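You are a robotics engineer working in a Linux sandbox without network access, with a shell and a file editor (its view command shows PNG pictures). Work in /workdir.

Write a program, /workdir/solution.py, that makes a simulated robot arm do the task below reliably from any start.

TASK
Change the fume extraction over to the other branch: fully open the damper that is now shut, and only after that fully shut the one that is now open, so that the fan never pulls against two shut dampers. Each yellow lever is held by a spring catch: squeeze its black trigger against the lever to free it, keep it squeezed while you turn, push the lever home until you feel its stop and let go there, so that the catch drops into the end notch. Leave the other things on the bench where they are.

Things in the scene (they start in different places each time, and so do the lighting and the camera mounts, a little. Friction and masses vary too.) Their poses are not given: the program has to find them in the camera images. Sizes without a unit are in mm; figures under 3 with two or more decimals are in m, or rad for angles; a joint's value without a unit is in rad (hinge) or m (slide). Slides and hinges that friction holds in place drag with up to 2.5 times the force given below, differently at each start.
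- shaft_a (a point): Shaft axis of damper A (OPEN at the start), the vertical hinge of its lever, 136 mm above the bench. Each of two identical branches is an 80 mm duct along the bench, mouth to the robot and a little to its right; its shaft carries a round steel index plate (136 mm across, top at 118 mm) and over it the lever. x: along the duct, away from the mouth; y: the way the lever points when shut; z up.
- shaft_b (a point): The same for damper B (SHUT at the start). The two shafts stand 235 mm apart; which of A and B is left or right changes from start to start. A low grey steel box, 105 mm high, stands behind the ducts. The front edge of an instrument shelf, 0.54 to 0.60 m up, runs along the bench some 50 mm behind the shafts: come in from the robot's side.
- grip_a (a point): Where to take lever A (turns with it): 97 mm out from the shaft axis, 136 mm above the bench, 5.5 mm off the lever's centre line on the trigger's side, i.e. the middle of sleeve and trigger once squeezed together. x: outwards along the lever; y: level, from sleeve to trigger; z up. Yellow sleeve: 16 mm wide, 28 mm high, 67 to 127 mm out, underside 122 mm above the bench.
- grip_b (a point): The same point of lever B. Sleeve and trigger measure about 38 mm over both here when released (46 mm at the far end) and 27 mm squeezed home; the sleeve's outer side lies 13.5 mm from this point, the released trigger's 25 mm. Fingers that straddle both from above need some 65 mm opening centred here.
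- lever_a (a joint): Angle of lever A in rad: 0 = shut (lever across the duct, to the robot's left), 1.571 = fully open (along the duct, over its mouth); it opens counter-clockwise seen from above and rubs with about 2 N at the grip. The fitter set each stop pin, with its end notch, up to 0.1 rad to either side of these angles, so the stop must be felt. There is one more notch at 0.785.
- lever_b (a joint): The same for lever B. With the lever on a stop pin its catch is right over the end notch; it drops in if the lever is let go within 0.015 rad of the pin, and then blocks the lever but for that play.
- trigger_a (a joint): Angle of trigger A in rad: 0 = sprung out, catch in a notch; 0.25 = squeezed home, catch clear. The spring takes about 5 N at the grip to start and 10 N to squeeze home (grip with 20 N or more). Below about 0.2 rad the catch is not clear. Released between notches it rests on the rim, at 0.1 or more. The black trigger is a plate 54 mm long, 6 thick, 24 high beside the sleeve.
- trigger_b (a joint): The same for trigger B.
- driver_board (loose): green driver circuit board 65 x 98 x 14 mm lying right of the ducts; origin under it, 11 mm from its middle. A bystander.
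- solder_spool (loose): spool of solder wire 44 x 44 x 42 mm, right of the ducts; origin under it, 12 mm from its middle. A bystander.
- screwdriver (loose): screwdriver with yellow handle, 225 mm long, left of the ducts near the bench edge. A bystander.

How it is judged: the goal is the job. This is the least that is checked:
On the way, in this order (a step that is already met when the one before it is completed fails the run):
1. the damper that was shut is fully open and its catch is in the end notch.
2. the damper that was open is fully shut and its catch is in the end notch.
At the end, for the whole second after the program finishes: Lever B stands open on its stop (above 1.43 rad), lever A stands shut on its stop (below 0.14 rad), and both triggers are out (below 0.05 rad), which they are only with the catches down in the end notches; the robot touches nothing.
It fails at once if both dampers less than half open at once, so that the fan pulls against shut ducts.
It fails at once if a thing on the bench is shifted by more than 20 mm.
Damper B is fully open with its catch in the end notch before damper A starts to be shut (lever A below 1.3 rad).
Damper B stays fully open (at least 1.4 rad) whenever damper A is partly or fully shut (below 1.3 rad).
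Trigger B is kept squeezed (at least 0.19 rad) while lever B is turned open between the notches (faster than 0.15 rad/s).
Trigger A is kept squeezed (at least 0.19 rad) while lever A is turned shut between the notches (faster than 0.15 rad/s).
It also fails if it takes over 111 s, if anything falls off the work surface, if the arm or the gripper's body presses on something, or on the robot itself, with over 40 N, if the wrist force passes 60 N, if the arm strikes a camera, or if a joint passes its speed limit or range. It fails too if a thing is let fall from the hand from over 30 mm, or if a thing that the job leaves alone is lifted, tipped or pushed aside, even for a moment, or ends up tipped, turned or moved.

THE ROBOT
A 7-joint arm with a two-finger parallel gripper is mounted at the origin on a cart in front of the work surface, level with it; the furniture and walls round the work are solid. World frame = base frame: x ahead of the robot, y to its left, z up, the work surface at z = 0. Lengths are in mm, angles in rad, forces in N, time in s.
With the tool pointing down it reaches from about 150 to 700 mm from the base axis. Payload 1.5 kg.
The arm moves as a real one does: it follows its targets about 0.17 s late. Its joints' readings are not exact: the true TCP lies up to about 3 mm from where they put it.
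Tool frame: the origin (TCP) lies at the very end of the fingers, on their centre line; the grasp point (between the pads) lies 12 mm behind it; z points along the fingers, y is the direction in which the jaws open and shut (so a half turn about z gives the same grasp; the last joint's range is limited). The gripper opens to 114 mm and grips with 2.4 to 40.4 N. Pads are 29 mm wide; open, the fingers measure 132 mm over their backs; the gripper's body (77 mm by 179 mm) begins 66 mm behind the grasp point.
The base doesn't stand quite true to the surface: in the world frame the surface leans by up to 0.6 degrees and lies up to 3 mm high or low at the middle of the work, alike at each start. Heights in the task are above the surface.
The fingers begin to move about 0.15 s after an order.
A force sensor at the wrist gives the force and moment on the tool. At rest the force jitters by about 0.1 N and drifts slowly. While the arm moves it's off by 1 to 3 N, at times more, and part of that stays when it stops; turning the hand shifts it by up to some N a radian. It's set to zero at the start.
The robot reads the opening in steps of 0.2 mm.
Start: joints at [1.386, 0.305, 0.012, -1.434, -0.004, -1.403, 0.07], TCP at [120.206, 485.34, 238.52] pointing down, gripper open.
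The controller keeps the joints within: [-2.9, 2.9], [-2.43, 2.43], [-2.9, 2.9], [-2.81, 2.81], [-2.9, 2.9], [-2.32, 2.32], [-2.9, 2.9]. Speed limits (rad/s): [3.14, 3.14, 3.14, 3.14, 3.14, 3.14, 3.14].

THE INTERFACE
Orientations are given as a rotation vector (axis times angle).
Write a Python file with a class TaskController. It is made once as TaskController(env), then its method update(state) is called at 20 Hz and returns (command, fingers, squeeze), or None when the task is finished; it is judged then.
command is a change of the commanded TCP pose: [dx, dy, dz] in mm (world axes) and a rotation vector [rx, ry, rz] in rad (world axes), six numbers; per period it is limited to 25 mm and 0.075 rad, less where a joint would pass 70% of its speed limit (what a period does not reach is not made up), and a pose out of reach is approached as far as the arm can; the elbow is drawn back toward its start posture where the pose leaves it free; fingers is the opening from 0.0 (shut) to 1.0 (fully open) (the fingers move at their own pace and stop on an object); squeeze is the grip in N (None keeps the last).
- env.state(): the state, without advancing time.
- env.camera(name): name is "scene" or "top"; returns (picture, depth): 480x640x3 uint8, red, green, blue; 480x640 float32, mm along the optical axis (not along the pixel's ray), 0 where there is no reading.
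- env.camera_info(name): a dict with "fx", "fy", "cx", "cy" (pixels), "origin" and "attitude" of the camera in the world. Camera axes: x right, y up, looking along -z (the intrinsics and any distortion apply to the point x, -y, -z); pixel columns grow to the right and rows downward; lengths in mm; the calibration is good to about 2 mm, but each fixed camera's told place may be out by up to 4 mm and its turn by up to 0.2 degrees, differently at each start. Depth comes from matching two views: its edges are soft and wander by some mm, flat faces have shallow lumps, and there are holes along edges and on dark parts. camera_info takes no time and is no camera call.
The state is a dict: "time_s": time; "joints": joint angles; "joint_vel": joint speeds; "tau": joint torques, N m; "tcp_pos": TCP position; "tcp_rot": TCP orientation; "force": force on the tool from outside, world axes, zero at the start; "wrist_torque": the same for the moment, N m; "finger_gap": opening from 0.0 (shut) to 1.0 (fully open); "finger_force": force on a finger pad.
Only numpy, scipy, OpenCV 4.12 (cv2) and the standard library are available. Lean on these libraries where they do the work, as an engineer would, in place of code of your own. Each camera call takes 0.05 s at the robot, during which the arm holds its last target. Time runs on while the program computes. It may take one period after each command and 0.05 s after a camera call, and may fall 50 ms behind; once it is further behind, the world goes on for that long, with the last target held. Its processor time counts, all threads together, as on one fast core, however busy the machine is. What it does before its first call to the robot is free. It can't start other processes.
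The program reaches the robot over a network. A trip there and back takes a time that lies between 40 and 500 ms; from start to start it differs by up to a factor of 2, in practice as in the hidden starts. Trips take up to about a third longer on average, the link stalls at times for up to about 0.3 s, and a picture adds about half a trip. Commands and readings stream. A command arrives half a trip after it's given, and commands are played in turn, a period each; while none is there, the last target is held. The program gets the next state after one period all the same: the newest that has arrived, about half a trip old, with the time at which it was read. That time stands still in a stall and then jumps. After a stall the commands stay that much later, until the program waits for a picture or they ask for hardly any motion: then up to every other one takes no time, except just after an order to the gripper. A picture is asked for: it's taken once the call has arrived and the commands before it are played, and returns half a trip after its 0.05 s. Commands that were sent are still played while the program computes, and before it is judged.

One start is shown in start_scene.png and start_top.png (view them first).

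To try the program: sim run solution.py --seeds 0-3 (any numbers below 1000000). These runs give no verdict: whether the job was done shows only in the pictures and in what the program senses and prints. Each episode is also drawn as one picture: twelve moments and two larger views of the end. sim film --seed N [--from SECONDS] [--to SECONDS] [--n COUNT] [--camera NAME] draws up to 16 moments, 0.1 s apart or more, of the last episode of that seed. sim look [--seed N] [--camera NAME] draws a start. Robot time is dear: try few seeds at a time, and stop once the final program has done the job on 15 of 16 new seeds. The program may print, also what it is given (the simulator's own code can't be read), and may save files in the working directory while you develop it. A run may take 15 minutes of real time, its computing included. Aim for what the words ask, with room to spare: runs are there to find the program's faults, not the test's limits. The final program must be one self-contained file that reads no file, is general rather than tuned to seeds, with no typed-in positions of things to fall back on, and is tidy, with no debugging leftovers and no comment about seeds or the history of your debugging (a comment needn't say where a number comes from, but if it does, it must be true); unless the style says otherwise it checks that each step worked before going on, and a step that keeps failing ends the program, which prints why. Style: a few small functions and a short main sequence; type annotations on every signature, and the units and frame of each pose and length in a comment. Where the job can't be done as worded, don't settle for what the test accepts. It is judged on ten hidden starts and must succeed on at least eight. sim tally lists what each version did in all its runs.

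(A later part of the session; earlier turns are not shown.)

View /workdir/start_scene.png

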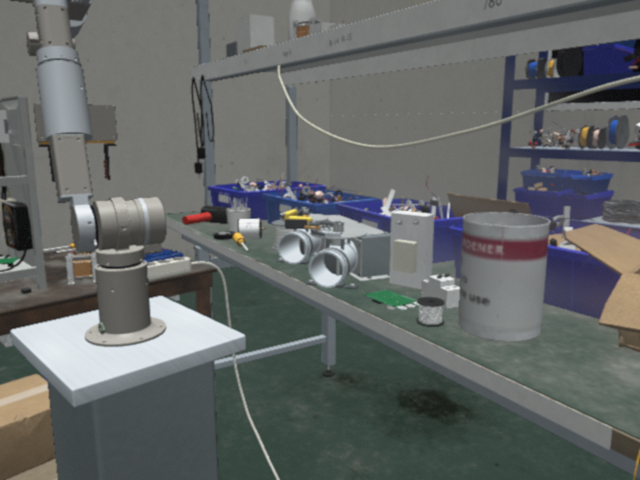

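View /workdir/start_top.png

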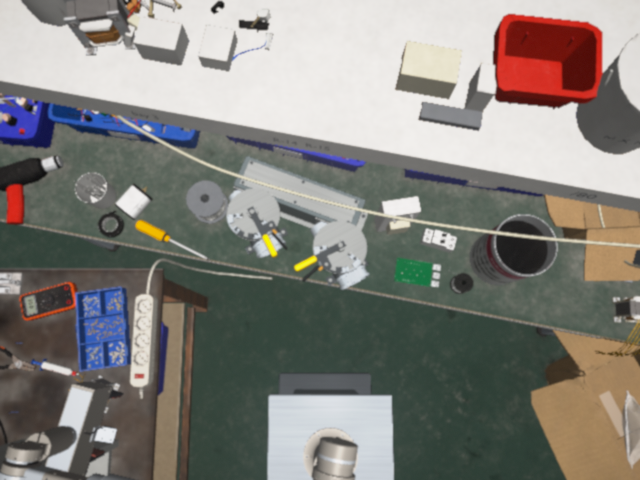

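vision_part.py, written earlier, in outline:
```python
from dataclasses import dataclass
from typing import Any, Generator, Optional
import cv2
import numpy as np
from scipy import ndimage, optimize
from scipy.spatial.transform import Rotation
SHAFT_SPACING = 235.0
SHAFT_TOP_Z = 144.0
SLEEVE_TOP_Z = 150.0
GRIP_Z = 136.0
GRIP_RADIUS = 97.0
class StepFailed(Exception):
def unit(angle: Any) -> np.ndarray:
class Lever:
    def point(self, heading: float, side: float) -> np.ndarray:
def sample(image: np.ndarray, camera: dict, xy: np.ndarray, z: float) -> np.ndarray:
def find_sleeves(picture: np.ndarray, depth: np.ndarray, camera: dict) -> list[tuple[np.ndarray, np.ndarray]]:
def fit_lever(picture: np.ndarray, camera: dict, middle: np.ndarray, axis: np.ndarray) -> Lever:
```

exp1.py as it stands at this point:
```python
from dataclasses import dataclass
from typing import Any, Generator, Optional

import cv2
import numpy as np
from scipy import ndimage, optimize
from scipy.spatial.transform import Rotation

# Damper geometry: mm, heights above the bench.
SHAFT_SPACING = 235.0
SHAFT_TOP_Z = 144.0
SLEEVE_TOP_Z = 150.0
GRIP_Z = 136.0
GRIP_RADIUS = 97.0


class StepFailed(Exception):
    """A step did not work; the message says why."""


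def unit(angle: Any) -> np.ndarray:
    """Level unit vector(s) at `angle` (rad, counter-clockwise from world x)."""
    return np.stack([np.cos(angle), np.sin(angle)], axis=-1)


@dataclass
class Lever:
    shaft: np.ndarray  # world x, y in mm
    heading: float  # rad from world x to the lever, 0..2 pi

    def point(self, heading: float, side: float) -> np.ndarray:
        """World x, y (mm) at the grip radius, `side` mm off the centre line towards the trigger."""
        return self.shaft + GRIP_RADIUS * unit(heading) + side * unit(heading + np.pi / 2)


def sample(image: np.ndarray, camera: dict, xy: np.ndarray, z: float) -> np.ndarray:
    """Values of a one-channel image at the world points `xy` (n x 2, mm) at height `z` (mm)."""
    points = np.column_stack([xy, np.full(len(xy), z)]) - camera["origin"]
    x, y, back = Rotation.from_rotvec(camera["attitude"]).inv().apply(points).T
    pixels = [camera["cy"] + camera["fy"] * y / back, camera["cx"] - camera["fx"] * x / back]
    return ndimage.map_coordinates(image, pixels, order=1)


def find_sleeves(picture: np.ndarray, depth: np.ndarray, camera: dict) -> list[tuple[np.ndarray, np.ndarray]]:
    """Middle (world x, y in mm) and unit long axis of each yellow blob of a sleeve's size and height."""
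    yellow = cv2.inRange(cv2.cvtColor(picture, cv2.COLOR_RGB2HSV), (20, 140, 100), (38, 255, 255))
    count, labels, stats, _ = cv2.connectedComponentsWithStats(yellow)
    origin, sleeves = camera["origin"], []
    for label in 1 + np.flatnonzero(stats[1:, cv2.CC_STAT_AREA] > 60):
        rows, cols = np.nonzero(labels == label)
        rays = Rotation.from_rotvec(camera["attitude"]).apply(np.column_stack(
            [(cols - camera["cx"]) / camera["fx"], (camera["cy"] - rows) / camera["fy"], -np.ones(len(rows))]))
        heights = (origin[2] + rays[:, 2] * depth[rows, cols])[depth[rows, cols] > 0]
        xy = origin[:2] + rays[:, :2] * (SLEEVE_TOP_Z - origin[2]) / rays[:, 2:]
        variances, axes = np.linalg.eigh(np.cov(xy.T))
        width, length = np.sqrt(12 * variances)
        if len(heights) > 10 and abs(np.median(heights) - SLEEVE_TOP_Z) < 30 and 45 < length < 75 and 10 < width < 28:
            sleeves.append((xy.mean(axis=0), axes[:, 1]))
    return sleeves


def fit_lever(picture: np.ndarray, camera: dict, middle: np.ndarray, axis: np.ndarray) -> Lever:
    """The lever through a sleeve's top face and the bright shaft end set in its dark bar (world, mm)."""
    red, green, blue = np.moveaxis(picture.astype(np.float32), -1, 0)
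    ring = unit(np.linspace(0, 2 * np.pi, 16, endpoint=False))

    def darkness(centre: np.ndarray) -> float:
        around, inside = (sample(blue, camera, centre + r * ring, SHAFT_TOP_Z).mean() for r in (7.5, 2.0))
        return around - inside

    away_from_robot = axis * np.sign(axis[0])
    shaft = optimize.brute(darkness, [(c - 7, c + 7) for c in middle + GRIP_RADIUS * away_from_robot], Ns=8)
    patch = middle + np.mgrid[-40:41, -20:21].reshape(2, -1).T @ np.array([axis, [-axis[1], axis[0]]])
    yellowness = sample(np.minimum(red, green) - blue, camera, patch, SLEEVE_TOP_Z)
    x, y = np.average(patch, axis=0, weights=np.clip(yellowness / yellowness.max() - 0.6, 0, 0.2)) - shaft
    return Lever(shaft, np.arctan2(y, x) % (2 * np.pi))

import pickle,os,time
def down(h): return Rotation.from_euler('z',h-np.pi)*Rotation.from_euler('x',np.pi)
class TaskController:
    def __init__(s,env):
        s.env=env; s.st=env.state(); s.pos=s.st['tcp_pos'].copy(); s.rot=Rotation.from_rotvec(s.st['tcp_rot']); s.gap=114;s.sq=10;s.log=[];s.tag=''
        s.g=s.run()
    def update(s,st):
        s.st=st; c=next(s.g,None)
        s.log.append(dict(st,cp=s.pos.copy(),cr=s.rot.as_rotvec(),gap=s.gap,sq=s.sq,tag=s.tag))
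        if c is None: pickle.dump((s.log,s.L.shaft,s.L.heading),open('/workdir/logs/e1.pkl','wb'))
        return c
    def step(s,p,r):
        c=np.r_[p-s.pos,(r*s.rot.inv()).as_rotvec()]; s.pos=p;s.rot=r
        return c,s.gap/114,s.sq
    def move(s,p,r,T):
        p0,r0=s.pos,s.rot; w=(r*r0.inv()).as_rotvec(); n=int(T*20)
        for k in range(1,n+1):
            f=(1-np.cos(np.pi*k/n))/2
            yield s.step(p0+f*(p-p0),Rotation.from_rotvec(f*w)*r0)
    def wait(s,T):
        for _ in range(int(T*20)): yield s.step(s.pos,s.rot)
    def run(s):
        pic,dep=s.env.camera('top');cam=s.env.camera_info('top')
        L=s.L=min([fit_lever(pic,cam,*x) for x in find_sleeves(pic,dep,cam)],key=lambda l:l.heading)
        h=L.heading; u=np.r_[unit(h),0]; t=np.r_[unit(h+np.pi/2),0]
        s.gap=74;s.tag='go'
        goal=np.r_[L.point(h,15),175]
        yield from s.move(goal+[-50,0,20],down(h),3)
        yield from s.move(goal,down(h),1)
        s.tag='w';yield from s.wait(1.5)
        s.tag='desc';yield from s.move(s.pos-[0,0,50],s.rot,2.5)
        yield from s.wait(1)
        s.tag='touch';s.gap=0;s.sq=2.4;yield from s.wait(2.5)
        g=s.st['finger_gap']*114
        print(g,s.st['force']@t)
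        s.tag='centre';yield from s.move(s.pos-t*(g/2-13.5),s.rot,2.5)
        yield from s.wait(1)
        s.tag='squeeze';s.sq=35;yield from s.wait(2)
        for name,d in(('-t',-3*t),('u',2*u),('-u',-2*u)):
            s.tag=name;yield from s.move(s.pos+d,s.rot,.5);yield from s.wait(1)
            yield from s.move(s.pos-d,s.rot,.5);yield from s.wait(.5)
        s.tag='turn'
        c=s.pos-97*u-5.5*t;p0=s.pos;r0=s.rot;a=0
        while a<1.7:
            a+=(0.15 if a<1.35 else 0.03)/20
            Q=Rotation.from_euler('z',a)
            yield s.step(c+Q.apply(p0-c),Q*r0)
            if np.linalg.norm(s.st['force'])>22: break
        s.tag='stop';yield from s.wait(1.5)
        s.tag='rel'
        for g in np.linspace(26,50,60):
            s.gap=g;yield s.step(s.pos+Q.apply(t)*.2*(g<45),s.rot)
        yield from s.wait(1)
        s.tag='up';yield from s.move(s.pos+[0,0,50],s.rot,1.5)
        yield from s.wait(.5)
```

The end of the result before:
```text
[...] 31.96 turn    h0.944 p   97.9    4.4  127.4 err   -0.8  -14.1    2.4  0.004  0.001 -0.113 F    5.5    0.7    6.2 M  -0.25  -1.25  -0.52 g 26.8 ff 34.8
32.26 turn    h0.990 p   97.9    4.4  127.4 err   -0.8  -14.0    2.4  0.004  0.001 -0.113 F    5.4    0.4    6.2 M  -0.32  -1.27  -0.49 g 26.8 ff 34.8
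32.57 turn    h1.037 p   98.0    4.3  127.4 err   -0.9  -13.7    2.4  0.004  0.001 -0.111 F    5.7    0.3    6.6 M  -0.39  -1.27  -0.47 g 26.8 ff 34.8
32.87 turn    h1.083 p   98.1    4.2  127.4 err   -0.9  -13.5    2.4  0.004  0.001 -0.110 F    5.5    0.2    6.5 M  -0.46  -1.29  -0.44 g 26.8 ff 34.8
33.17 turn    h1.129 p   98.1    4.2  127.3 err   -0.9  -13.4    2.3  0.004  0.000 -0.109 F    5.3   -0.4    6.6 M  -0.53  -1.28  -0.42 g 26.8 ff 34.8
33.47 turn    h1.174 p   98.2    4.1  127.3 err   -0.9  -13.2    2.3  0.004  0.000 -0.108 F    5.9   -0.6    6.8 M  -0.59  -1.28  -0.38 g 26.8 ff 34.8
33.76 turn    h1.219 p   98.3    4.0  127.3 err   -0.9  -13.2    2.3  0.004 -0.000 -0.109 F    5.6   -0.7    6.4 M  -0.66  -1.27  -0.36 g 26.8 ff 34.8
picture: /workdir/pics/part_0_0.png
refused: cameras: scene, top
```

```bash
cd /workdir; python3 - <<'E'
s=open('exp1.py').read()
i=s.index("        s.gap=74")
s=s[:i]+'''        s.gap=74;s.tag='go'
        goal=np.r_[L.point(h,11),175]-[3.8,.4,2]
        yield from s.move(goal+[-50,0,20],down(h),3)
        yield from s.move(goal,down(h),1)
        yield from s.wait(.5)
        yield from s.move(s.pos-[0,0,50],s.rot,1.5)
        yield from s.wait(1)
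        s.tag='touch';s.gap=0;s.sq=2.4;yield from s.wait(2)
        s.tag='squeeze';s.sq=35;yield from s.move(s.pos-t*4.5,s.rot,.5);yield from s.wait(1)
        s.tag='go'
        c=s.pos-97*u-5.5*t;p0=s.pos;r0=s.rot;a=0
        def M():
            r=s.st['tcp_pos'][:2]-L.shaft;F=s.st['force']
            return r[0]*F[1]-r[1]*F[0]+s.st['wrist_torque'][2]
        while a<1.85:
            a+=(0.3 if a<1.55 else 0.04)/20
            if a>1.55: s.tag='turn'
            Q=Rotation.from_euler('z',a)
            yield s.step(c+Q.apply(p0-c),Q*r0)
            if abs(M())>2.4: break
        s.tag='stop';yield from s.wait(1.5)
        s.tag='rel'
        while abs(M())>1.0:
            a-=.04/20;Q=Rotation.from_euler('z',a)
            yield s.step(c+Q.apply(p0-c),Q*r0)
        for q in np.linspace(25,5,60):
            s.sq=q;yield s.step(s.pos+Q.apply(t)*.06,s.rot)
        s.tag='back'
        for k in range(120):
            if k>20: s.sq=max(2.4,s.sq-.04)
            yield s.step(s.pos-Q.apply(t)*.08,s.rot)
        s.gap=60;s.sq=10;s.tag='open'
        yield from s.wait(1.5)
        s.tag='go';yield from s.move(s.pos+[0,0,50],s.rot,1)
        yield from s.move(np.array([250,330,220.]),s.rot,2)
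        yield from s.wait(.5)
        pickle.dump((s.env.camera('top'),cam,pic),open('/workdir/logs/e2im.pkl','wb'))
'''
open('exp2.py','w').write(s)
E
sim run exp2.py --seeds 0; cat > show.py <<'E'
import pickle,sys,numpy as np
from scipy.spatial.transform import Rotation as R
log,c,h0=pickle.load(open(sys.argv[1],'rb'))
n=int(sys.argv[2])
for i,s in enumerate(log):
    if i%n or s['tag']=='go': continue
    M=R.from_rotvec(s['tcp_rot']).as_matrix(); h=(np.arctan2(M[1,0],M[0,0])+np.pi)
    B=R.from_euler('z',h).as_matrix()
    p=(s['tcp_pos']-np.r_[c,0])@B; F=s['force']@B; g=s['finger_gap']*114
    f=lambda v,k=1:' '.join('%5.*f'%(k,x) for x in v)
    print('%5.2f %-7s h%.3f pad %.3f p'%(s['time_s'],s['tag'],h-h0,h-h0+(p[1]-g/2+8)/p[0]),f(p),'F',f(F),'Mz %.2f Ms %.2f g %.1f ff %.1f'%(s['wrist_torque'][2],s['wrist_torque'][2]+(p[0]*F[1]-p[1]*F[0])/1e3,g,s['finger_force']))
E
python3 show.py logs/e1.pkl 5; python3 - <<'E'
import pickle,cv2,numpy as np
from vision_part import *
(p,d),cam,p0=pickle.load(open('logs/e2im.pkl','rb'))
print([fit_lever(p,cam,*x) for x in find_sleeves(p,d,cam)])
cv2.imwrite('a.png',cv2.resize(p[160:310,190:400,::-1],None,fx=5,fy=5,interpolation=cv2.INTER_CUBIC))
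E
```

View /workdir/a.png

```text
seed 0: stopped at 43.85 s: the force at the wrist passed 60 N (43.85 s)
  peaks (forces smoothed over 0.04 s; joint_speed as a share of its limit): {'wrist_N': 60.01, 'joint_speed': 0.32}
seed 0 drawn, picture: /workdir/pics/film_14_0.png
1 run
 4.47 w       h-0.003 pad 0.096 p 110.3  39.9 189.3 F  -1.0   0.6  -0.5 Mz -0.02 Ms 0.08 g 74.0 ff 0.0
 4.72 w       h-0.005 pad -0.068 p 101.0  22.6 181.9 F  -1.5   0.8   0.0 Mz -0.02 Ms 0.09 g 74.0 ff 0.0
 4.97 w       h-0.004 pad -0.172 p  96.0  12.8 177.5 F  -1.5   0.4  -0.0 Mz -0.02 Ms 0.04 g 74.0 ff 0.0
 5.22 w       h-0.004 pad -0.189 p  95.7  11.3 176.2 F  -1.6   0.7   0.1 Mz -0.02 Ms 0.06 g 74.0 ff 0.0
 5.47 w       h-0.003 pad -0.197 p  95.8  10.5 175.7 F  -1.4   0.7   0.0 Mz -0.02 Ms 0.06 g 74.0 ff 0.0
 5.72 w       h-0.004 pad -0.188 p  95.6  11.4 176.7 F  -1.4   0.6  -0.2 Mz -0.02 Ms 0.05 g 74.0 ff 0.0
 5.95 desc    h-0.004 pad -0.185 p  95.6  11.7 177.1 F  -1.5   0.5  -0.1 Mz -0.02 Ms 0.04 g 74.0 ff 0.0
 6.22 desc    h-0.004 pad -0.184 p  95.6  11.8 177.1 F  -1.4   0.6  -0.1 Mz -0.02 Ms 0.06 g 74.0 ff 0.0
 6.47 desc    h-0.004 pad -0.184 p  95.6  11.8 177.1 F  -1.4   0.6   0.0 Mz -0.02 Ms 0.06 g 74.0 ff 0.0
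 6.72 desc    h-0.004 pad -0.184 p  95.6  11.8 176.4 F  -1.5   0.6   0.0 Mz -0.02 Ms 0.06 g 74.0 ff 0.0
 6.97 desc    h-0.004 pad -0.184 p  95.6  11.8 173.5 F  -1.4   0.7   0.1 Mz -0.02 Ms 0.07 g 74.0 ff 0.0
 7.22 desc    h-0.004 pad -0.184 p  95.6  11.8 169.0 F  -1.2   0.6   0.0 Mz -0.01 Ms 0.06 g 74.0 ff 0.0
 7.47 desc    h-0.004 pad -0.185 p  95.6  11.7 163.7 F  -1.5   0.6   0.0 Mz -0.02 Ms 0.05 g 74.0 ff 0.0
 7.71 desc    h-0.004 pad -0.185 p  95.6  11.7 157.0 F  -1.2   0.5   0.1 Mz -0.01 Ms 0.05 g 74.0 ff 0.0
 7.97 desc    h-0.004 pad -0.184 p  95.6  11.8 147.2 F  -1.4   0.6   0.1 Mz -0.02 Ms 0.06 g 74.0 ff 0.0
 8.22 desc    h-0.004 pad -0.184 p  95.6  11.8 139.5 F  -1.3   0.7   0.2 Mz -0.01 Ms 0.07 g 74.0 ff 0.0
 8.47 desc    h-0.004 pad -0.184 p  95.6  11.8 133.5 F  -1.4   0.8   0.2 Mz -0.02 Ms 0.08 g 74.0 ff 0.0
 8.72 desc    h-0.004 pad -0.184 p  95.6  11.8 129.3 F  -1.5   0.6   0.3 Mz -0.02 Ms 0.05 g 74.0 ff 0.0
 8.97 desc    h-0.004 pad -0.184 p  95.6  11.8 127.3 F  -1.5   0.7   0.2 Mz -0.02 Ms 0.07 g 74.0 ff 0.0
 9.22 desc    h-0.004 pad -0.183 p  95.6  11.9 126.7 F  -1.6   0.7   0.1 Mz -0.02 Ms 0.07 g 74.0 ff 0.0
 9.47 touch   h-0.004 pad -0.183 p  95.6  11.9 126.3 F  -1.6   0.6   0.1 Mz -0.02 Ms 0.06 g 74.0 ff 0.0
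 9.72 touch   h-0.004 pad -0.182 p  95.6  12.0 125.9 F  -1.5   0.7   0.1 Mz -0.02 Ms 0.07 g 74.0 ff 0.0
 9.97 touch   h-0.004 pad -0.182 p  95.6  12.0 125.6 F  -1.5   0.8  -0.1 Mz -0.02 Ms 0.07 g 74.0 ff 0.0
10.21 touch   h-0.004 pad -0.104 p  95.6  12.0 125.8 F  -1.4   0.6   0.0 Mz -0.02 Ms 0.06 g 59.0 ff 0.0
10.47 touch   h0.002 pad 0.022 p  95.8  14.3 126.3 F  -1.2   3.2   0.3 Mz 0.04 Ms 0.36 g 40.9 ff 2.4
10.72 touch   h-0.002 pad 0.022 p  95.8  13.8 126.4 F  -1.1   4.9   0.3 Mz 0.03 Ms 0.51 g 39.0 ff 2.3
10.97 touch   h-0.003 pad 0.014 p  96.0  12.8 126.5 F  -0.7   5.2  -0.3 Mz 0.03 Ms 0.53 g 38.3 ff 2.3
11.22 touch   h-0.004 pad 0.011 p  96.1  12.4 126.6 F  -0.3   5.5  -1.1 Mz 0.02 Ms 0.56 g 38.0 ff 2.3
11.47 touch   h-0.004 pad 0.006 p  96.1  12.1 126.6 F  -0.3   5.5  -1.4 Mz 0.02 Ms 0.56 g 38.3 ff 2.3
11.71 touch   h-0.004 pad 0.003 p  96.1  12.0 126.7 F  -0.3   5.5  -1.5 Mz 0.01 Ms 0.54 g 38.7 ff 2.3
11.97 centre  h-0.004 pad 0.001 p  96.1  11.9 126.7 F  -0.2   5.4  -1.8 Mz 0.02 Ms 0.54 g 38.8 ff 2.3
12.22 centre  h-0.004 pad 0.002 p  96.1  11.9 126.7 F  -0.1   5.5  -1.8 Mz 0.01 Ms 0.54 g 38.7 ff 2.3
12.47 centre  h-0.004 pad 0.002 p  96.1  11.9 126.7 F  -0.2   5.3  -1.7 Mz 0.02 Ms 0.54 g 38.7 ff 2.3
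12.70 centre  h-0.004 pad 0.001 p  96.1  11.9 126.7 F  -0.3   5.3  -1.7 Mz 0.02 Ms 0.53 g 38.8 ff 2.3
12.96 centre  h-0.004 pad -0.001 p  96.1  11.8 126.7 F  -0.3   5.3  -1.4 Mz 0.02 Ms 0.53 g 39.0 ff 2.3
13.22 centre  h-0.004 pad -0.003 p  96.1  11.7 126.6 F  -0.3   5.4  -1.3 Mz 0.02 Ms 0.54 g 39.2 ff 2.3
13.47 centre  h-0.004 pad 0.003 p  96.1  11.9 126.6 F  -0.1   5.5  -1.4 Mz 0.02 Ms 0.55 g 38.7 ff 2.3
13.70 centre  h-0.004 pad -0.004 p  96.1  11.6 127.0 F  -0.5   5.4  -4.4 Mz 0.02 Ms 0.55 g 39.2 ff 2.3
13.97 centre  h-0.004 pad -0.044 p  95.7   9.6 127.9 F  -0.4   5.8  -3.6 Mz 0.02 Ms 0.57 g 42.9 ff 2.3
14.22 centre  h-0.004 pad -0.084 p  95.7   7.7 127.8 F  -0.5   5.5  -2.9 Mz 0.02 Ms 0.55 g 46.7 ff 2.3
14.46 centre  h-0.004 pad -0.109 p  95.7   6.5 127.7 F  -0.5   5.5  -1.9 Mz 0.02 Ms 0.54 g 49.0 ff 2.3
14.72 centre  h-0.004 pad -0.122 p  95.7   5.9 127.6 F  -0.5   5.5  -0.8 Mz 0.01 Ms 0.54 g 50.4 ff 2.3
14.97 centre  h-0.004 pad -0.127 p  95.7   5.6 127.6 F  -0.4   5.5  -0.8 Mz 0.02 Ms 0.55 g 50.7 ff 2.3
15.20 centre  h-0.004 pad -0.128 p  95.7   5.6 127.6 F  -0.4   5.7  -0.9 Mz 0.01 Ms 0.55 g 50.9 ff 2.3
15.47 squeeze h-0.004 pad -0.128 p  95.7   5.6 127.6 F  -0.4   5.5  -0.9 Mz 0.01 Ms 0.54 g 50.9 ff 2.3
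15.71 squeeze h-0.004 pad -0.130 p  95.7   5.5 127.6 F  -0.3   5.4  -0.7 Mz 0.01 Ms 0.53 g 51.1 ff 2.3
15.96 squeeze h-0.003 pad -0.026 p  96.0   6.8 127.5 F   0.1   7.5  -0.6 Mz 0.04 Ms 0.76 g 34.1 ff 3.4
16.22 squeeze h-0.011 pad -0.001 p  95.7   6.3 127.4 F  -0.2   4.7  -1.6 Mz -0.05 Ms 0.40 g 26.6 ff 34.6
16.47 squeeze h-0.009 pad -0.001 p  95.7   6.1 127.4 F  -0.1   5.1  -1.3 Mz -0.17 Ms 0.32 g 26.6 ff 34.6
16.72 squeeze h-0.008 pad -0.001 p  95.7   6.0 127.4 F   0.2   5.3  -0.9 Mz -0.27 Ms 0.24 g 26.6 ff 34.7
16.97 squeeze h-0.008 pad -0.001 p  95.7   6.0 127.4 F   0.1   5.5  -1.0 Mz -0.28 Ms 0.25 g 26.6 ff 34.7
17.21 squeeze h-0.008 pad -0.001 p  95.7   6.0 127.4 F   0.1   5.3  -1.0 Mz -0.28 Ms 0.23 g 26.6 ff 34.7
17.46 -t      h-0.008 pad -0.001 p  95.7   5.9 127.4 F   0.2   5.5  -0.8 Mz -0.28 Ms 0.24 g 26.6 ff 34.7
17.72 -t      h-0.008 pad -0.001 p  95.7   5.9 127.4 F   0.4   5.5  -0.9 Mz -0.28 Ms 0.25 g 26.6 ff 34.7
17.97 -t      h-0.008 pad -0.001 p  95.7   5.9 127.4 F   0.1   5.7  -0.8 Mz -0.28 Ms 0.27 g 26.6 ff 34.7
18.22 -t      h-0.007 pad -0.001 p  95.7   5.9 127.4 F   0.1   6.4   1.6 Mz -0.29 Ms 0.32 g 26.6 ff 34.7
18.47 -t      h-0.007 pad -0.001 p  95.7   5.9 127.4 F   0.1   8.9   2.4 Mz -0.28 Ms 0.57 g 26.6 ff 34.7
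18.71 -t      h-0.007 pad -0.001 p  95.7   5.9 127.4 F   0.3   9.3   2.7 Mz -0.28 Ms 0.60 g 26.6 ff 34.7
18.97 -t      h-0.007 pad -0.001 p  95.7   5.9 127.4 F   0.4   9.4   2.7 Mz -0.29 Ms 0.61 g 26.6 ff 34.7
19.22 -t      h-0.007 pad -0.001 p  95.7   5.9 127.4 F   0.3   9.3   2.6 Mz -0.29 Ms 0.59 g 26.6 ff 34.7
19.47 -t      h-0.007 pad -0.001 p  95.7   5.9 127.4 F   0.3   9.5   2.8 Mz -0.29 Ms 0.62 g 26.6 ff 34.7
19.71 -t      h-0.007 pad -0.001 p  95.7   5.9 127.4 F   0.3   9.4   2.9 Mz -0.29 Ms 0.61 g 26.6 ff 34.7
19.97 u       h-0.007 pad -0.001 p  95.7   5.9 127.3 F   0.4   9.6   6.5 Mz -0.30 Ms 0.62 g 26.6 ff 34.7
20.21 u       h-0.007 pad -0.001 p  95.7   5.9 127.3 F   0.6   9.3   6.2 Mz -0.29 Ms 0.60 g 26.6 ff 34.7
20.45 u       h-0.007 pad -0.001 p  95.7   5.9 127.3 F   0.5   9.3   6.3 Mz -0.30 Ms 0.59 g 26.6 ff 34.7
20.72 u       h-0.007 pad -0.001 p  95.7   5.9 127.3 F   0.6   9.3   6.3 Mz -0.30 Ms 0.59 g 26.6 ff 34.7
20.97 u       h-0.008 pad -0.001 p  95.7   6.0 127.3 F   0.2   9.2   6.0 Mz -0.26 Ms 0.62 g 26.6 ff 34.7
21.22 u       h-0.008 pad -0.001 p  95.7   6.0 127.3 F   0.0   9.1   6.2 Mz -0.25 Ms 0.62 g 26.6 ff 34.7
21.46 u       h-0.008 pad -0.001 p  95.7   6.0 127.3 F   0.3   9.1   6.0 Mz -0.25 Ms 0.62 g 26.6 ff 34.7
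21.72 u       h-0.008 pad -0.001 p  95.7   6.0 127.3 F   0.1   9.0   6.1 Mz -0.25 Ms 0.61 g 26.6 ff 34.7
21.97 u       h-0.008 pad -0.001 p  95.7   6.0 127.3 F   0.1   9.1   6.2 Mz -0.25 Ms 0.62 g 26.6 ff 34.7
22.22 u       h-0.008 pad -0.001 p  95.7   6.0 127.3 F   0.1   9.1   6.2 Mz -0.25 Ms 0.63 g 26.6 ff 34.7
22.46 -u      h-0.008 pad -0.001 p  95.7   6.0 127.3 F   0.3   9.1   6.1 Mz -0.26 Ms 0.60 g 26.6 ff 34.7
22.72 -u      h-0.008 pad -0.001 p  95.7   5.9 127.3 F   0.2   9.2   6.3 Mz -0.28 Ms 0.60 g 26.6 ff 34.7
22.97 -u      h-0.008 pad -0.001 p  95.7   5.9 127.3 F   0.1   9.3   6.1 Mz -0.28 Ms 0.61 g 26.6 ff 34.7
23.22 -u      h-0.007 pad -0.001 p  95.7   5.9 127.3 F   1.1   9.1   6.4 Mz -0.29 Ms 0.57 g 26.6 ff 34.7
23.47 -u      h-0.007 pad -0.001 p  95.7   5.9 127.3 F   1.9   9.1   6.8 Mz -0.31 Ms 0.55 g 26.6 ff 34.7
23.72 -u      h-0.007 pad -0.001 p  95.7   5.9 127.3 F   2.1   9.0   6.8 Mz -0.31 Ms 0.53 g 26.6 ff 34.7
23.97 -u      h-0.007 pad -0.001 p  95.7   5.9 127.3 F   2.1   9.0   6.9 Mz -0.32 Ms 0.53 g 26.6 ff 34.7
24.22 -u      h-0.007 pad -0.001 p  95.7   5.9 127.3 F   2.0   8.9   7.0 Mz -0.31 Ms 0.53 g 26.6 ff 34.7
24.47 -u      h-0.007 pad -0.001 p  95.7   5.9 127.3 F   2.0   9.0   6.9 Mz -0.31 Ms 0.53 g 26.6 ff 34.7
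24.71 -u      h-0.007 pad -0.001 p  95.7   5.9 127.3 F   1.9   9.0   6.8 Mz -0.32 Ms 0.53 g 26.6 ff 34.7
24.97 turn    h-0.007 pad -0.001 p  95.7   5.9 127.3 F   2.1   9.0   6.9 Mz -0.30 Ms 0.55 g 26.6 ff 34.7
25.22 turn    h-0.007 pad -0.001 p  95.7   5.9 127.3 F   1.9   9.0   6.9 Mz -0.28 Ms 0.57 g 26.6 ff 34.7
25.46 turn    h-0.007 pad -0.001 p  95.7   5.9 127.3 F   2.1   9.2   6.6 Mz -0.29 Ms 0.58 g 26.6 ff 34.7
25.72 turn    h0.003 pad 0.001 p  95.7   5.2 127.3 F   1.5   5.6   5.0 Mz -0.73 Ms -0.20 g 26.8 ff 35.0
25.97 turn    h0.043 pad 0.038 p  95.8   4.9 127.3 F   1.5   4.3   5.5 Mz -0.88 Ms -0.48 g 26.8 ff 35.1
26.22 turn    h0.090 pad 0.086 p  95.9   5.0 127.3 F   2.0   3.9   4.8 Mz -0.83 Ms -0.46 g 26.8 ff 35.1
26.47 turn    h0.133 pad 0.131 p  96.0   5.1 127.3 F   1.8   3.1   5.1 Mz -0.76 Ms -0.48 g 26.8 ff 35.0
26.72 turn    h0.172 pad 0.170 p  96.1   5.2 127.4 F   2.2   3.0   5.0 Mz -0.74 Ms -0.46 g 26.8 ff 35.0
26.92 turn    h0.202 pad 0.200 p  96.2   5.2 127.4 F   2.5   2.8   5.0 Mz -0.73 Ms -0.47 g 26.8 ff 34.9
27.21 turn    h0.246 pad 0.244 p  96.3   5.2 127.4 F   2.8   3.0   5.1 Mz -0.72 Ms -0.44 g 26.8 ff 34.9
27.47 turn    h0.269 pad 0.267 p  96.4   5.2 127.4 F   2.9   2.6   5.5 Mz -0.70 Ms -0.47 g 26.8 ff 34.9
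27.71 turn    h0.300 pad 0.297 p  96.4   5.2 127.4 F   3.2   2.7   5.5 Mz -0.69 Ms -0.45 g 26.8 ff 34.9
27.97 turn    h0.338 pad 0.336 p  96.5   5.1 127.4 F   3.1   2.7   5.2 Mz -0.68 Ms -0.43 g 26.8 ff 34.9
28.22 turn    h0.376 pad 0.373 p  96.6   5.1 127.4 F   3.7   2.4   5.3 Mz -0.67 Ms -0.46 g 26.8 ff 34.9
28.47 turn    h0.414 pad 0.411 p  96.7   5.1 127.4 F   3.5   2.4   5.4 Mz -0.66 Ms -0.44 g 26.8 ff 34.9
28.72 turn    h0.452 pad 0.449 p  96.8   5.1 127.4 F   3.8   1.9   5.5 Mz -0.66 Ms -0.49 g 26.8 ff 34.9
28.97 turn    h0.490 pad 0.487 p  96.9   5.0 127.4 F   3.9   1.8   5.8 Mz -0.64 Ms -0.49 g 26.8 ff 34.9
29.21 turn    h0.527 pad 0.523 p  97.0   5.0 127.4 F   4.1   2.3   5.6 Mz -0.64 Ms -0.44 g 26.8 ff 34.9
29.47 turn    h0.567 pad 0.562 p  97.1   5.0 127.5 F   4.6   1.8   5.8 Mz -0.62 Ms -0.47 g 26.8 ff 34.9
29.71 turn    h0.603 pad 0.598 p  97.2   4.9 127.5 F   4.5   1.7   5.5 Mz -0.62 Ms -0.48 g 26.8 ff 34.9
29.97 turn    h0.642 pad 0.637 p  97.3   4.9 127.5 F   4.6   1.4   5.8 Mz -0.61 Ms -0.49 g 26.8 ff 34.9
30.15 turn    h0.670 pad 0.664 p  97.3   4.8 127.5 F   4.8   2.0   6.1 Mz -0.61 Ms -0.43 g 26.8 ff 34.9
30.47 turn    h0.718 pad 0.711 p  97.4   4.7 127.5 F   4.4   1.8   5.8 Mz -0.62 Ms -0.47 g 26.8 ff 34.9
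30.70 turn    h0.753 pad 0.745 p  97.5   4.7 127.5 F   4.9   1.7   6.1 Mz -0.61 Ms -0.47 g 26.8 ff 34.9
30.97 turn    h0.793 pad 0.785 p  97.6   4.6 127.4 F   5.0   1.7   6.2 Mz -0.60 Ms -0.46 g 26.8 ff 34.9
31.20 turn    h0.828 pad 0.820 p  97.7   4.6 127.4 F   5.0   1.3   6.3 Mz -0.58 Ms -0.47 g 26.8 ff 34.9
31.47 turn    h0.869 pad 0.860 p  97.7   4.5 127.4 F   5.6   1.1   6.5 Mz -0.55 Ms -0.47 g 26.8 ff 34.9
31.72 turn    h0.907 pad 0.898 p  97.8   4.5 127.4 F   5.4   0.8   6.2 Mz -0.53 Ms -0.47 g 26.8 ff 34.8
31.96 turn    h0.944 pad 0.934 p  97.9   4.4 127.4 F   5.5   0.7   6.2 Mz -0.52 Ms -0.47 g 26.8 ff 34.8
32.22 turn    h0.983 pad 0.973 p  97.9   4.4 127.4 F   5.4   0.6   6.4 Mz -0.49 Ms -0.46 g 26.8 ff 34.8
32.47 turn    h1.022 pad 1.011 p  98.0   4.3 127.4 F   5.8   0.4   6.7 Mz -0.47 Ms -0.46 g 26.8 ff 34.8
32.72 turn    h1.060 pad 1.048 p  98.1   4.3 127.4 F   5.5   0.1   6.7 Mz -0.46 Ms -0.46 g 26.8 ff 34.8
32.96 turn    h1.097 pad 1.085 p  98.1   4.2 127.4 F   5.5   0.1   6.2 Mz -0.43 Ms -0.45 g 26.8 ff 34.8
33.22 turn    h1.136 pad 1.124 p  98.2   4.2 127.3 F   5.3  -0.5   6.7 Mz -0.41 Ms -0.48 g 26.8 ff 34.8
33.47 turn    h1.174 pad 1.161 p  98.2   4.1 127.3 F   5.9  -0.6   6.8 Mz -0.38 Ms -0.46 g 26.8 ff 34.8
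33.72 turn    h1.213 pad 1.199 p  98.2   4.1 127.3 F   5.6  -0.8   6.5 Mz -0.37 Ms -0.47 g 26.8 ff 34.8
33.97 turn    h1.251 pad 1.236 p  98.3   4.0 127.3 F   6.0  -0.9   6.7 Mz -0.34 Ms -0.45 g 26.8 ff 34.8
34.22 turn    h1.289 pad 1.274 p  98.3   3.9 127.3 F   5.9  -1.2   6.4 Mz -0.32 Ms -0.47 g 26.8 ff 34.8
34.47 turn    h1.327 pad 1.312 p  98.4   3.9 127.2 F   5.5  -1.4   6.3 Mz -0.30 Ms -0.46 g 26.8 ff 34.8
34.72 turn    h1.360 pad 1.344 p  98.4   3.8 127.2 F   5.3  -1.6   6.4 Mz -0.28 Ms -0.46 g 26.8 ff 34.8
34.97 turn    h1.372 pad 1.356 p  98.4   3.9 127.2 F   4.7  -2.0   5.4 Mz -0.22 Ms -0.44 g 26.8 ff 34.7
35.22 turn    h1.380 pad 1.365 p  98.4   3.9 127.2 F   4.2  -2.6   4.8 Mz -0.19 Ms -0.46 g 26.8 ff 34.7
35.47 turn    h1.388 pad 1.372 p  98.4   3.9 127.2 F   3.8  -2.3   4.1 Mz -0.19 Ms -0.43 g 26.8 ff 34.7
35.72 turn    h1.392 pad 1.377 p  98.4   3.9 127.3 F   2.9  -3.0   3.1 Mz -0.13 Ms -0.43 g 26.8 ff 34.7
35.97 turn    h1.396 pad 1.382 p  98.4   4.0 127.3 F   2.9  -3.4   2.9 Mz -0.10 Ms -0.45 g 26.8 ff 34.7
36.22 turn    h1.404 pad 1.389 p  98.4   4.0 127.3 F   3.1  -3.4   3.0 Mz -0.10 Ms -0.45 g 26.8 ff 34.7
36.47 turn    h1.411 pad 1.396 p  98.4   3.9 127.3 F   2.9  -3.5   2.9 Mz -0.09 Ms -0.45 g 26.8 ff 34.7
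36.71 turn    h1.419 pad 1.404 p  98.4   3.9 127.3 F   3.1  -3.6   2.8 Mz -0.09 Ms -0.46 g 26.6 ff 34.7
36.97 turn    h1.426 pad 1.412 p  98.4   3.9 127.3 F   2.9  -3.7   3.0 Mz -0.09 Ms -0.46 g 26.6 ff 34.7
37.22 turn    h1.434 pad 1.420 p  98.4   3.9 127.2 F   2.9  -3.4   3.1 Mz -0.09 Ms -0.44 g 26.6 ff 34.7
37.46 turn    h1.441 pad 1.427 p  98.4   3.9 127.2 F   3.0  -3.4   3.1 Mz -0.08 Ms -0.44 g 26.6 ff 34.7
37.72 turn    h1.449 pad 1.434 p  98.4   3.9 127.2 F   3.0  -3.5   3.0 Mz -0.09 Ms -0.44 g 26.6 ff 34.7
37.96 turn    h1.456 pad 1.440 p  98.4   3.8 127.2 F   2.9  -3.3   3.2 Mz -0.09 Ms -0.43 g 26.8 ff 34.7
38.22 turn    h1.464 pad 1.448 p  98.4   3.8 127.2 F   3.1  -3.2   3.1 Mz -0.11 Ms -0.43 g 26.8 ff 34.7
38.47 turn    h1.471 pad 1.455 p  98.4   3.8 127.2 F   3.0  -3.2   3.1 Mz -0.12 Ms -0.45 g 26.8 ff 34.7
38.71 turn    h1.478 pad 1.461 p  98.4   3.7 127.2 F   2.9  -3.2   3.1 Mz -0.14 Ms -0.47 g 26.8 ff 34.7
38.97 turn    h1.485 pad 1.468 p  98.4   3.7 127.2 F   3.1  -3.2   3.1 Mz -0.15 Ms -0.47 g 26.8 ff 34.7
39.22 turn    h1.493 pad 1.475 p  98.4   3.7 127.2 F   3.6  -3.5   3.4 Mz -0.13 Ms -0.49 g 26.8 ff 34.7
39.47 turn    h1.500 pad 1.483 p  98.4   3.7 127.2 F   3.5  -3.4   3.4 Mz -0.13 Ms -0.47 g 26.8 ff 34.7
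39.72 turn    h1.508 pad 1.490 p  98.4   3.7 127.2 F   3.3  -3.3   3.5 Mz -0.12 Ms -0.46 g 26.8 ff 34.7
39.97 turn    h1.516 pad 1.498 p  98.4   3.6 127.2 F   3.4  -3.4   3.3 Mz -0.12 Ms -0.47 g 26.8 ff 34.7
40.22 turn    h1.523 pad 1.505 p  98.4   3.6 127.2 F   3.4  -3.5   3.4 Mz -0.12 Ms -0.48 g 26.8 ff 34.7
40.47 turn    h1.531 pad 1.513 p  98.4   3.6 127.2 F   3.1  -3.5   3.3 Mz -0.12 Ms -0.48 g 26.8 ff 34.7
40.71 turn    h1.538 pad 1.520 p  98.4   3.6 127.2 F   3.3  -3.4   3.5 Mz -0.11 Ms -0.46 g 26.8 ff 34.7
40.97 turn    h1.546 pad 1.527 p  98.4   3.6 127.2 F   3.3  -3.5   3.3 Mz -0.11 Ms -0.47 g 26.8 ff 34.7
41.22 turn    h1.554 pad 1.535 p  98.4   3.6 127.2 F   3.3  -3.5   3.3 Mz -0.11 Ms -0.47 g 26.8 ff 34.7
41.46 turn    h1.561 pad 1.542 p  98.4   3.5 127.2 F   3.1  -3.4   3.0 Mz -0.11 Ms -0.46 g 26.8 ff 34.7
41.72 turn    h1.569 pad 1.550 p  98.4   3.5 127.2 F   3.0  -3.6   3.2 Mz -0.10 Ms -0.46 g 26.8 ff 34.7
41.95 turn    h1.576 pad 1.557 p  98.4   3.5 127.1 F   3.2  -3.4   3.3 Mz -0.11 Ms -0.45 g 26.8 ff 34.7
42.22 turn    h1.584 pad 1.565 p  98.4   3.5 127.1 F   2.9  -3.7   3.3 Mz -0.10 Ms -0.48 g 26.8 ff 34.7
42.47 turn    h1.591 pad 1.572 p  98.4   3.5 127.1 F   3.1  -3.6   3.3 Mz -0.10 Ms -0.46 g 26.8 ff 34.7
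42.72 turn    h1.599 pad 1.581 p  98.4   3.6 127.1 F   2.9  -3.5   3.2 Mz -0.10 Ms -0.46 g 26.6 ff 34.8
42.97 turn    h1.606 pad 1.588 p  98.4   3.6 127.1 F   2.8  -3.7   3.2 Mz -0.11 Ms -0.48 g 26.6 ff 34.8
43.22 turn    h1.614 pad 1.596 p  98.4   3.5 127.1 F   3.0  -3.5   3.4 Mz -0.10 Ms -0.46 g 26.6 ff 34.8
43.47 turn    h1.621 pad 1.602 p  98.4   3.5 127.1 F   2.8  -3.8   3.1 Mz -0.12 Ms -0.51 g 26.6 ff 34.8
43.72 turn    h1.626 pad 1.607 p  98.4   3.4 127.1 F   3.3  -4.2   3.3 Mz -0.18 Ms -0.60 g 26.6 ff 34.8
43.88 turn    h1.630 pad 1.609 p  98.4   3.3 127.1 F   3.2  -4.3   3.4 Mz -0.22 Ms -0.65 g 26.8 ff 34.8
44.22 turn    h1.637 pad 1.614 p  98.4   3.1 127.1 F   3.2  -4.9   3.4 Mz -0.31 Ms -0.80 g 26.8 ff 34.8
44.47 turn    h1.643 pad 1.619 p  98.4   3.0 127.1 F   3.5  -5.5   3.6 Mz -0.36 Ms -0.92 g 26.8 ff 34.8
44.72 turn    h1.648 pad 1.623 p  98.4   2.9 127.0 F   3.5  -5.8   3.6 Mz -0.43 Ms -1.01 g 26.8 ff 34.8
44.96 turn    h1.654 pad 1.627 p  98.4   2.8 127.0 F   3.7  -6.3   3.8 Mz -0.49 Ms -1.12 g 26.8 ff 34.8
45.22 turn    h1.659 pad 1.631 p  98.4   2.6 127.0 F   3.8  -6.8   4.0 Mz -0.55 Ms -1.24 g 26.8 ff 34.9
45.46 turn    h1.664 pad 1.635 p  98.4   2.5 127.0 F   3.9  -7.3   4.0 Mz -0.61 Ms -1.35 g 26.8 ff 34.9
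45.72 stop    h1.670 pad 1.639 p  98.4   2.4 127.0 F   3.7  -7.9   4.1 Mz -0.68 Ms -1.46 g 26.8 ff 34.9
45.97 stop    h1.676 pad 1.644 p  98.4   2.3 127.0 F   4.0  -8.2   4.3 Mz -0.74 Ms -1.55 g 26.8 ff 35.0
46.22 stop    h1.681 pad 1.648 p  98.4   2.1 127.0 F   3.9  -8.6   4.5 Mz -0.80 Ms -1.65 g 26.8 ff 35.0
46.46 stop    h1.685 pad 1.649 p  98.4   2.0 127.0 F   4.2  -8.8   4.5 Mz -0.85 Ms -1.73 g 27.0 ff 35.1
46.72 stop    h1.685 pad 1.649 p  98.4   1.9 127.0 F   4.7  -8.5   4.8 Mz -0.87 Ms -1.72 g 27.0 ff 35.1
46.97 stop    h1.685 pad 1.650 p  98.4   2.0 127.0 F   4.5  -9.0   4.8 Mz -0.85 Ms -1.75 g 27.0 ff 35.1
47.22 rel     h1.685 pad 1.651 p  98.4   2.0 127.0 F   4.3  -9.3   4.8 Mz -0.84 Ms -1.76 g 26.8 ff 35.1
47.46 rel     h1.685 pad 1.651 p  98.4   2.0 126.9 F   4.3  -9.6   5.0 Mz -0.82 Ms -1.77 g 26.8 ff 35.1
47.71 rel     h1.685 pad 1.652 p  98.4   2.1 126.9 F   4.5  -9.8   5.0 Mz -0.81 Ms -1.78 g 26.8 ff 35.0
47.97 rel     h1.692 pad 1.651 p  98.4   1.6 126.9 F   3.9  -9.8   4.6 Mz -0.63 Ms -1.60 g 27.3 ff 16.5
48.21 rel     h1.707 pad 1.648 p  98.2   1.0 126.9 F   3.7  -8.3   4.8 Mz -0.24 Ms -1.06 g 29.5 ff 10.8
48.47 rel     h1.711 pad 1.648 p  98.1   1.5 126.8 F   3.4  -8.0   4.5 Mz -0.14 Ms -0.93 g 31.6 ff 8.3
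48.72 rel     h1.716 pad 1.646 p  97.9   1.9 126.8 F   3.7  -7.8   4.5 Mz -0.04 Ms -0.81 g 33.4 ff 4.0
48.97 rel     h1.716 pad 1.646 p  97.9   2.8 126.8 F   3.5  -7.8   4.4 Mz -0.04 Ms -0.82 g 35.5 ff 4.0
49.21 rel     h1.716 pad 1.645 p  97.9   3.8 126.8 F   3.5  -8.0   4.7 Mz -0.04 Ms -0.83 g 37.5 ff 4.0
49.46 rel     h1.717 pad 1.645 p  97.9   4.8 126.8 F   3.5  -7.8   4.5 Mz -0.04 Ms -0.82 g 39.5 ff 4.0
49.72 rel     h1.717 pad 1.645 p  97.9   5.8 126.8 F   3.4  -7.9   4.6 Mz -0.02 Ms -0.82 g 41.6 ff 4.0
49.97 rel     h1.717 pad 1.645 p  97.9   6.8 126.8 F   3.4  -7.9   4.3 Mz -0.03 Ms -0.83 g 43.6 ff 4.0
50.21 rel     h1.717 pad 1.645 p  97.9   7.8 126.9 F   3.2  -7.4   4.4 Mz -0.02 Ms -0.78 g 45.6 ff 3.8
50.47 rel     h1.716 pad 1.643 p  97.9   8.7 126.9 F   3.0  -6.6   3.8 Mz -0.01 Ms -0.68 g 47.7 ff 3.4
50.71 rel     h1.715 pad 1.640 p  97.9   9.5 127.0 F   2.5  -6.2   3.4 Mz -0.02 Ms -0.64 g 49.7 ff 3.2
50.97 rel     h1.715 pad 1.640 p  97.9   9.6 127.0 F   2.4  -6.1   3.2 Mz -0.02 Ms -0.64 g 50.0 ff 3.0
51.22 up      h1.715 pad 1.640 p  97.9   9.6 127.0 F   2.3  -5.9   3.3 Mz -0.02 Ms -0.62 g 50.0 ff 3.0
51.46 up      h1.715 pad 1.640 p  97.9   9.6 127.0 F   2.4  -6.1   3.2 Mz -0.02 Ms -0.64 g 50.0 ff 3.0
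51.72 up      h1.716 pad 1.640 p  97.9   9.6 127.0 F   2.5  -5.9   2.9 Mz -0.02 Ms -0.62 g 50.0 ff 3.0
51.97 up      h1.715 pad 1.637 p  97.9   9.4 127.2 F   0.8  -5.3  -5.5 Mz -0.05 Ms -0.57 g 50.0 ff 2.7
52.22 up      h1.714 pad 1.638 p  97.6   9.6 131.6 F  -0.6  -5.4  -6.1 Mz -0.08 Ms -0.60 g 50.0 ff 2.8
52.47 up      h1.713 pad 1.639 p  97.7   9.8 142.4 F  -0.4  -5.3  -5.4 Mz -0.09 Ms -0.60 g 50.0 ff 3.0
52.72 up      h1.703 pad 1.756 p  98.2  22.2 160.4 F  -0.4   0.7   0.0 Mz -0.02 Ms 0.06 g 50.0 ff 0.0
52.97 up      h1.699 pad 1.711 p  96.4  18.2 172.2 F  -0.0   0.4   0.2 Mz -0.01 Ms 0.03 g 50.0 ff 0.0
Traceback (most recent call last):
  File "<stdin>", line 3, in <module>
FileNotFoundError: [Errno 2] No such file or directory: 'logs/e2im.pkl'
```

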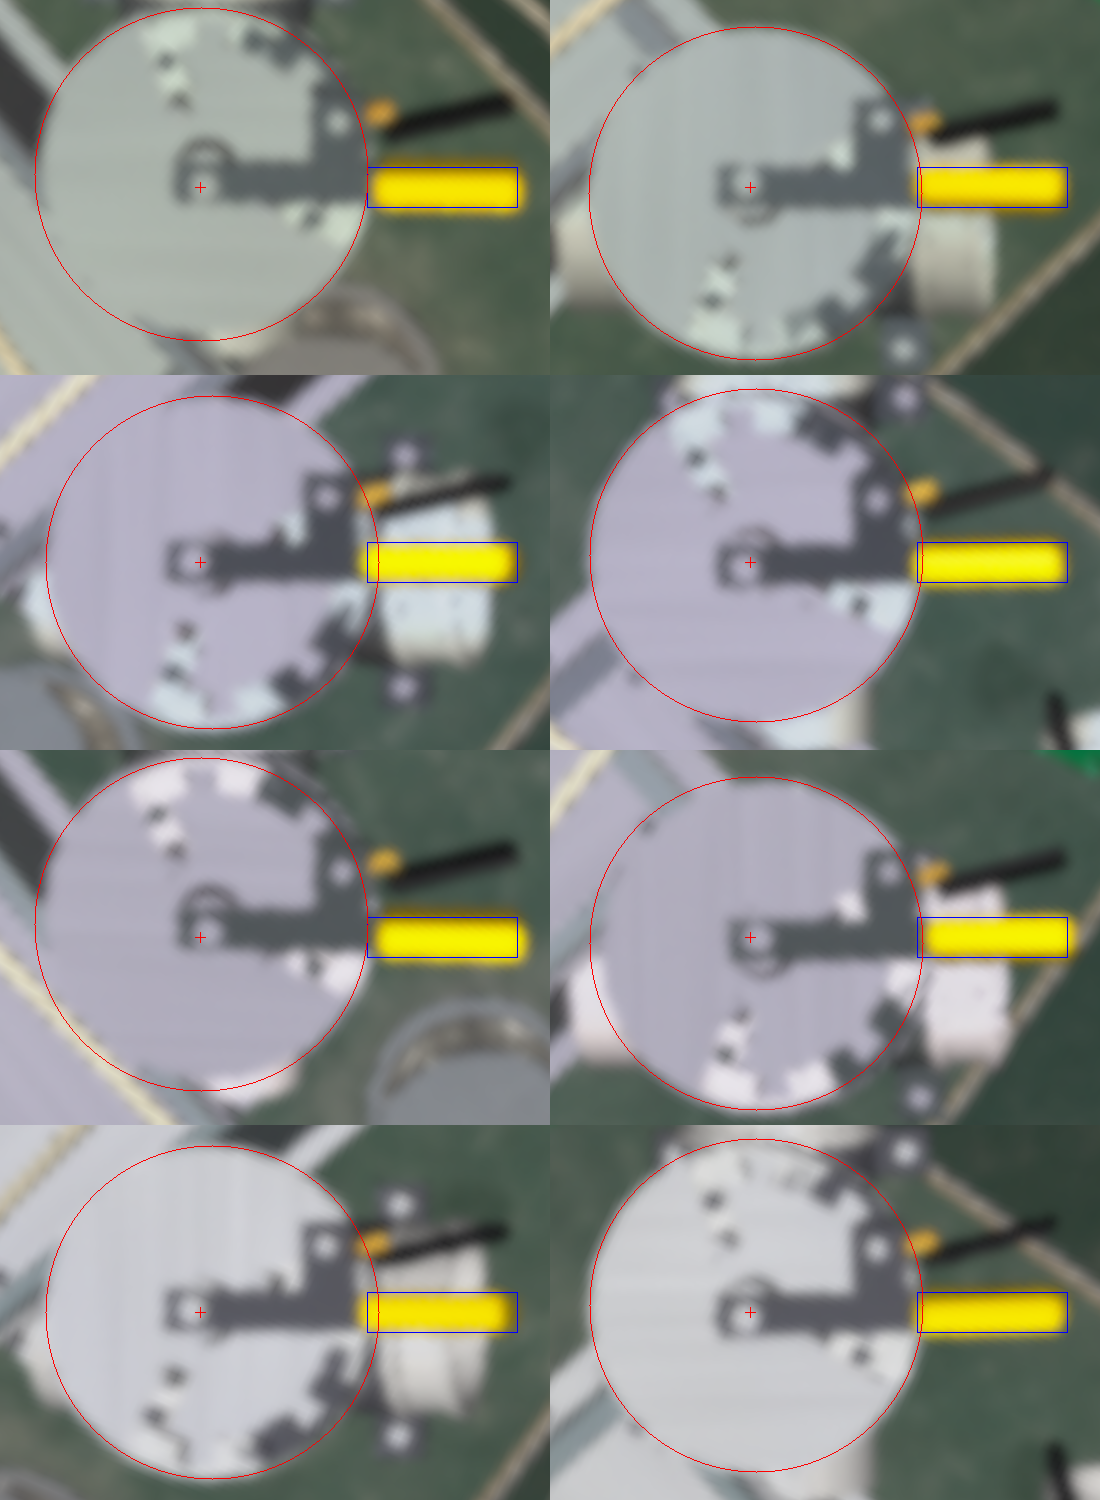

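View /workdir/pics/film_14_0.png

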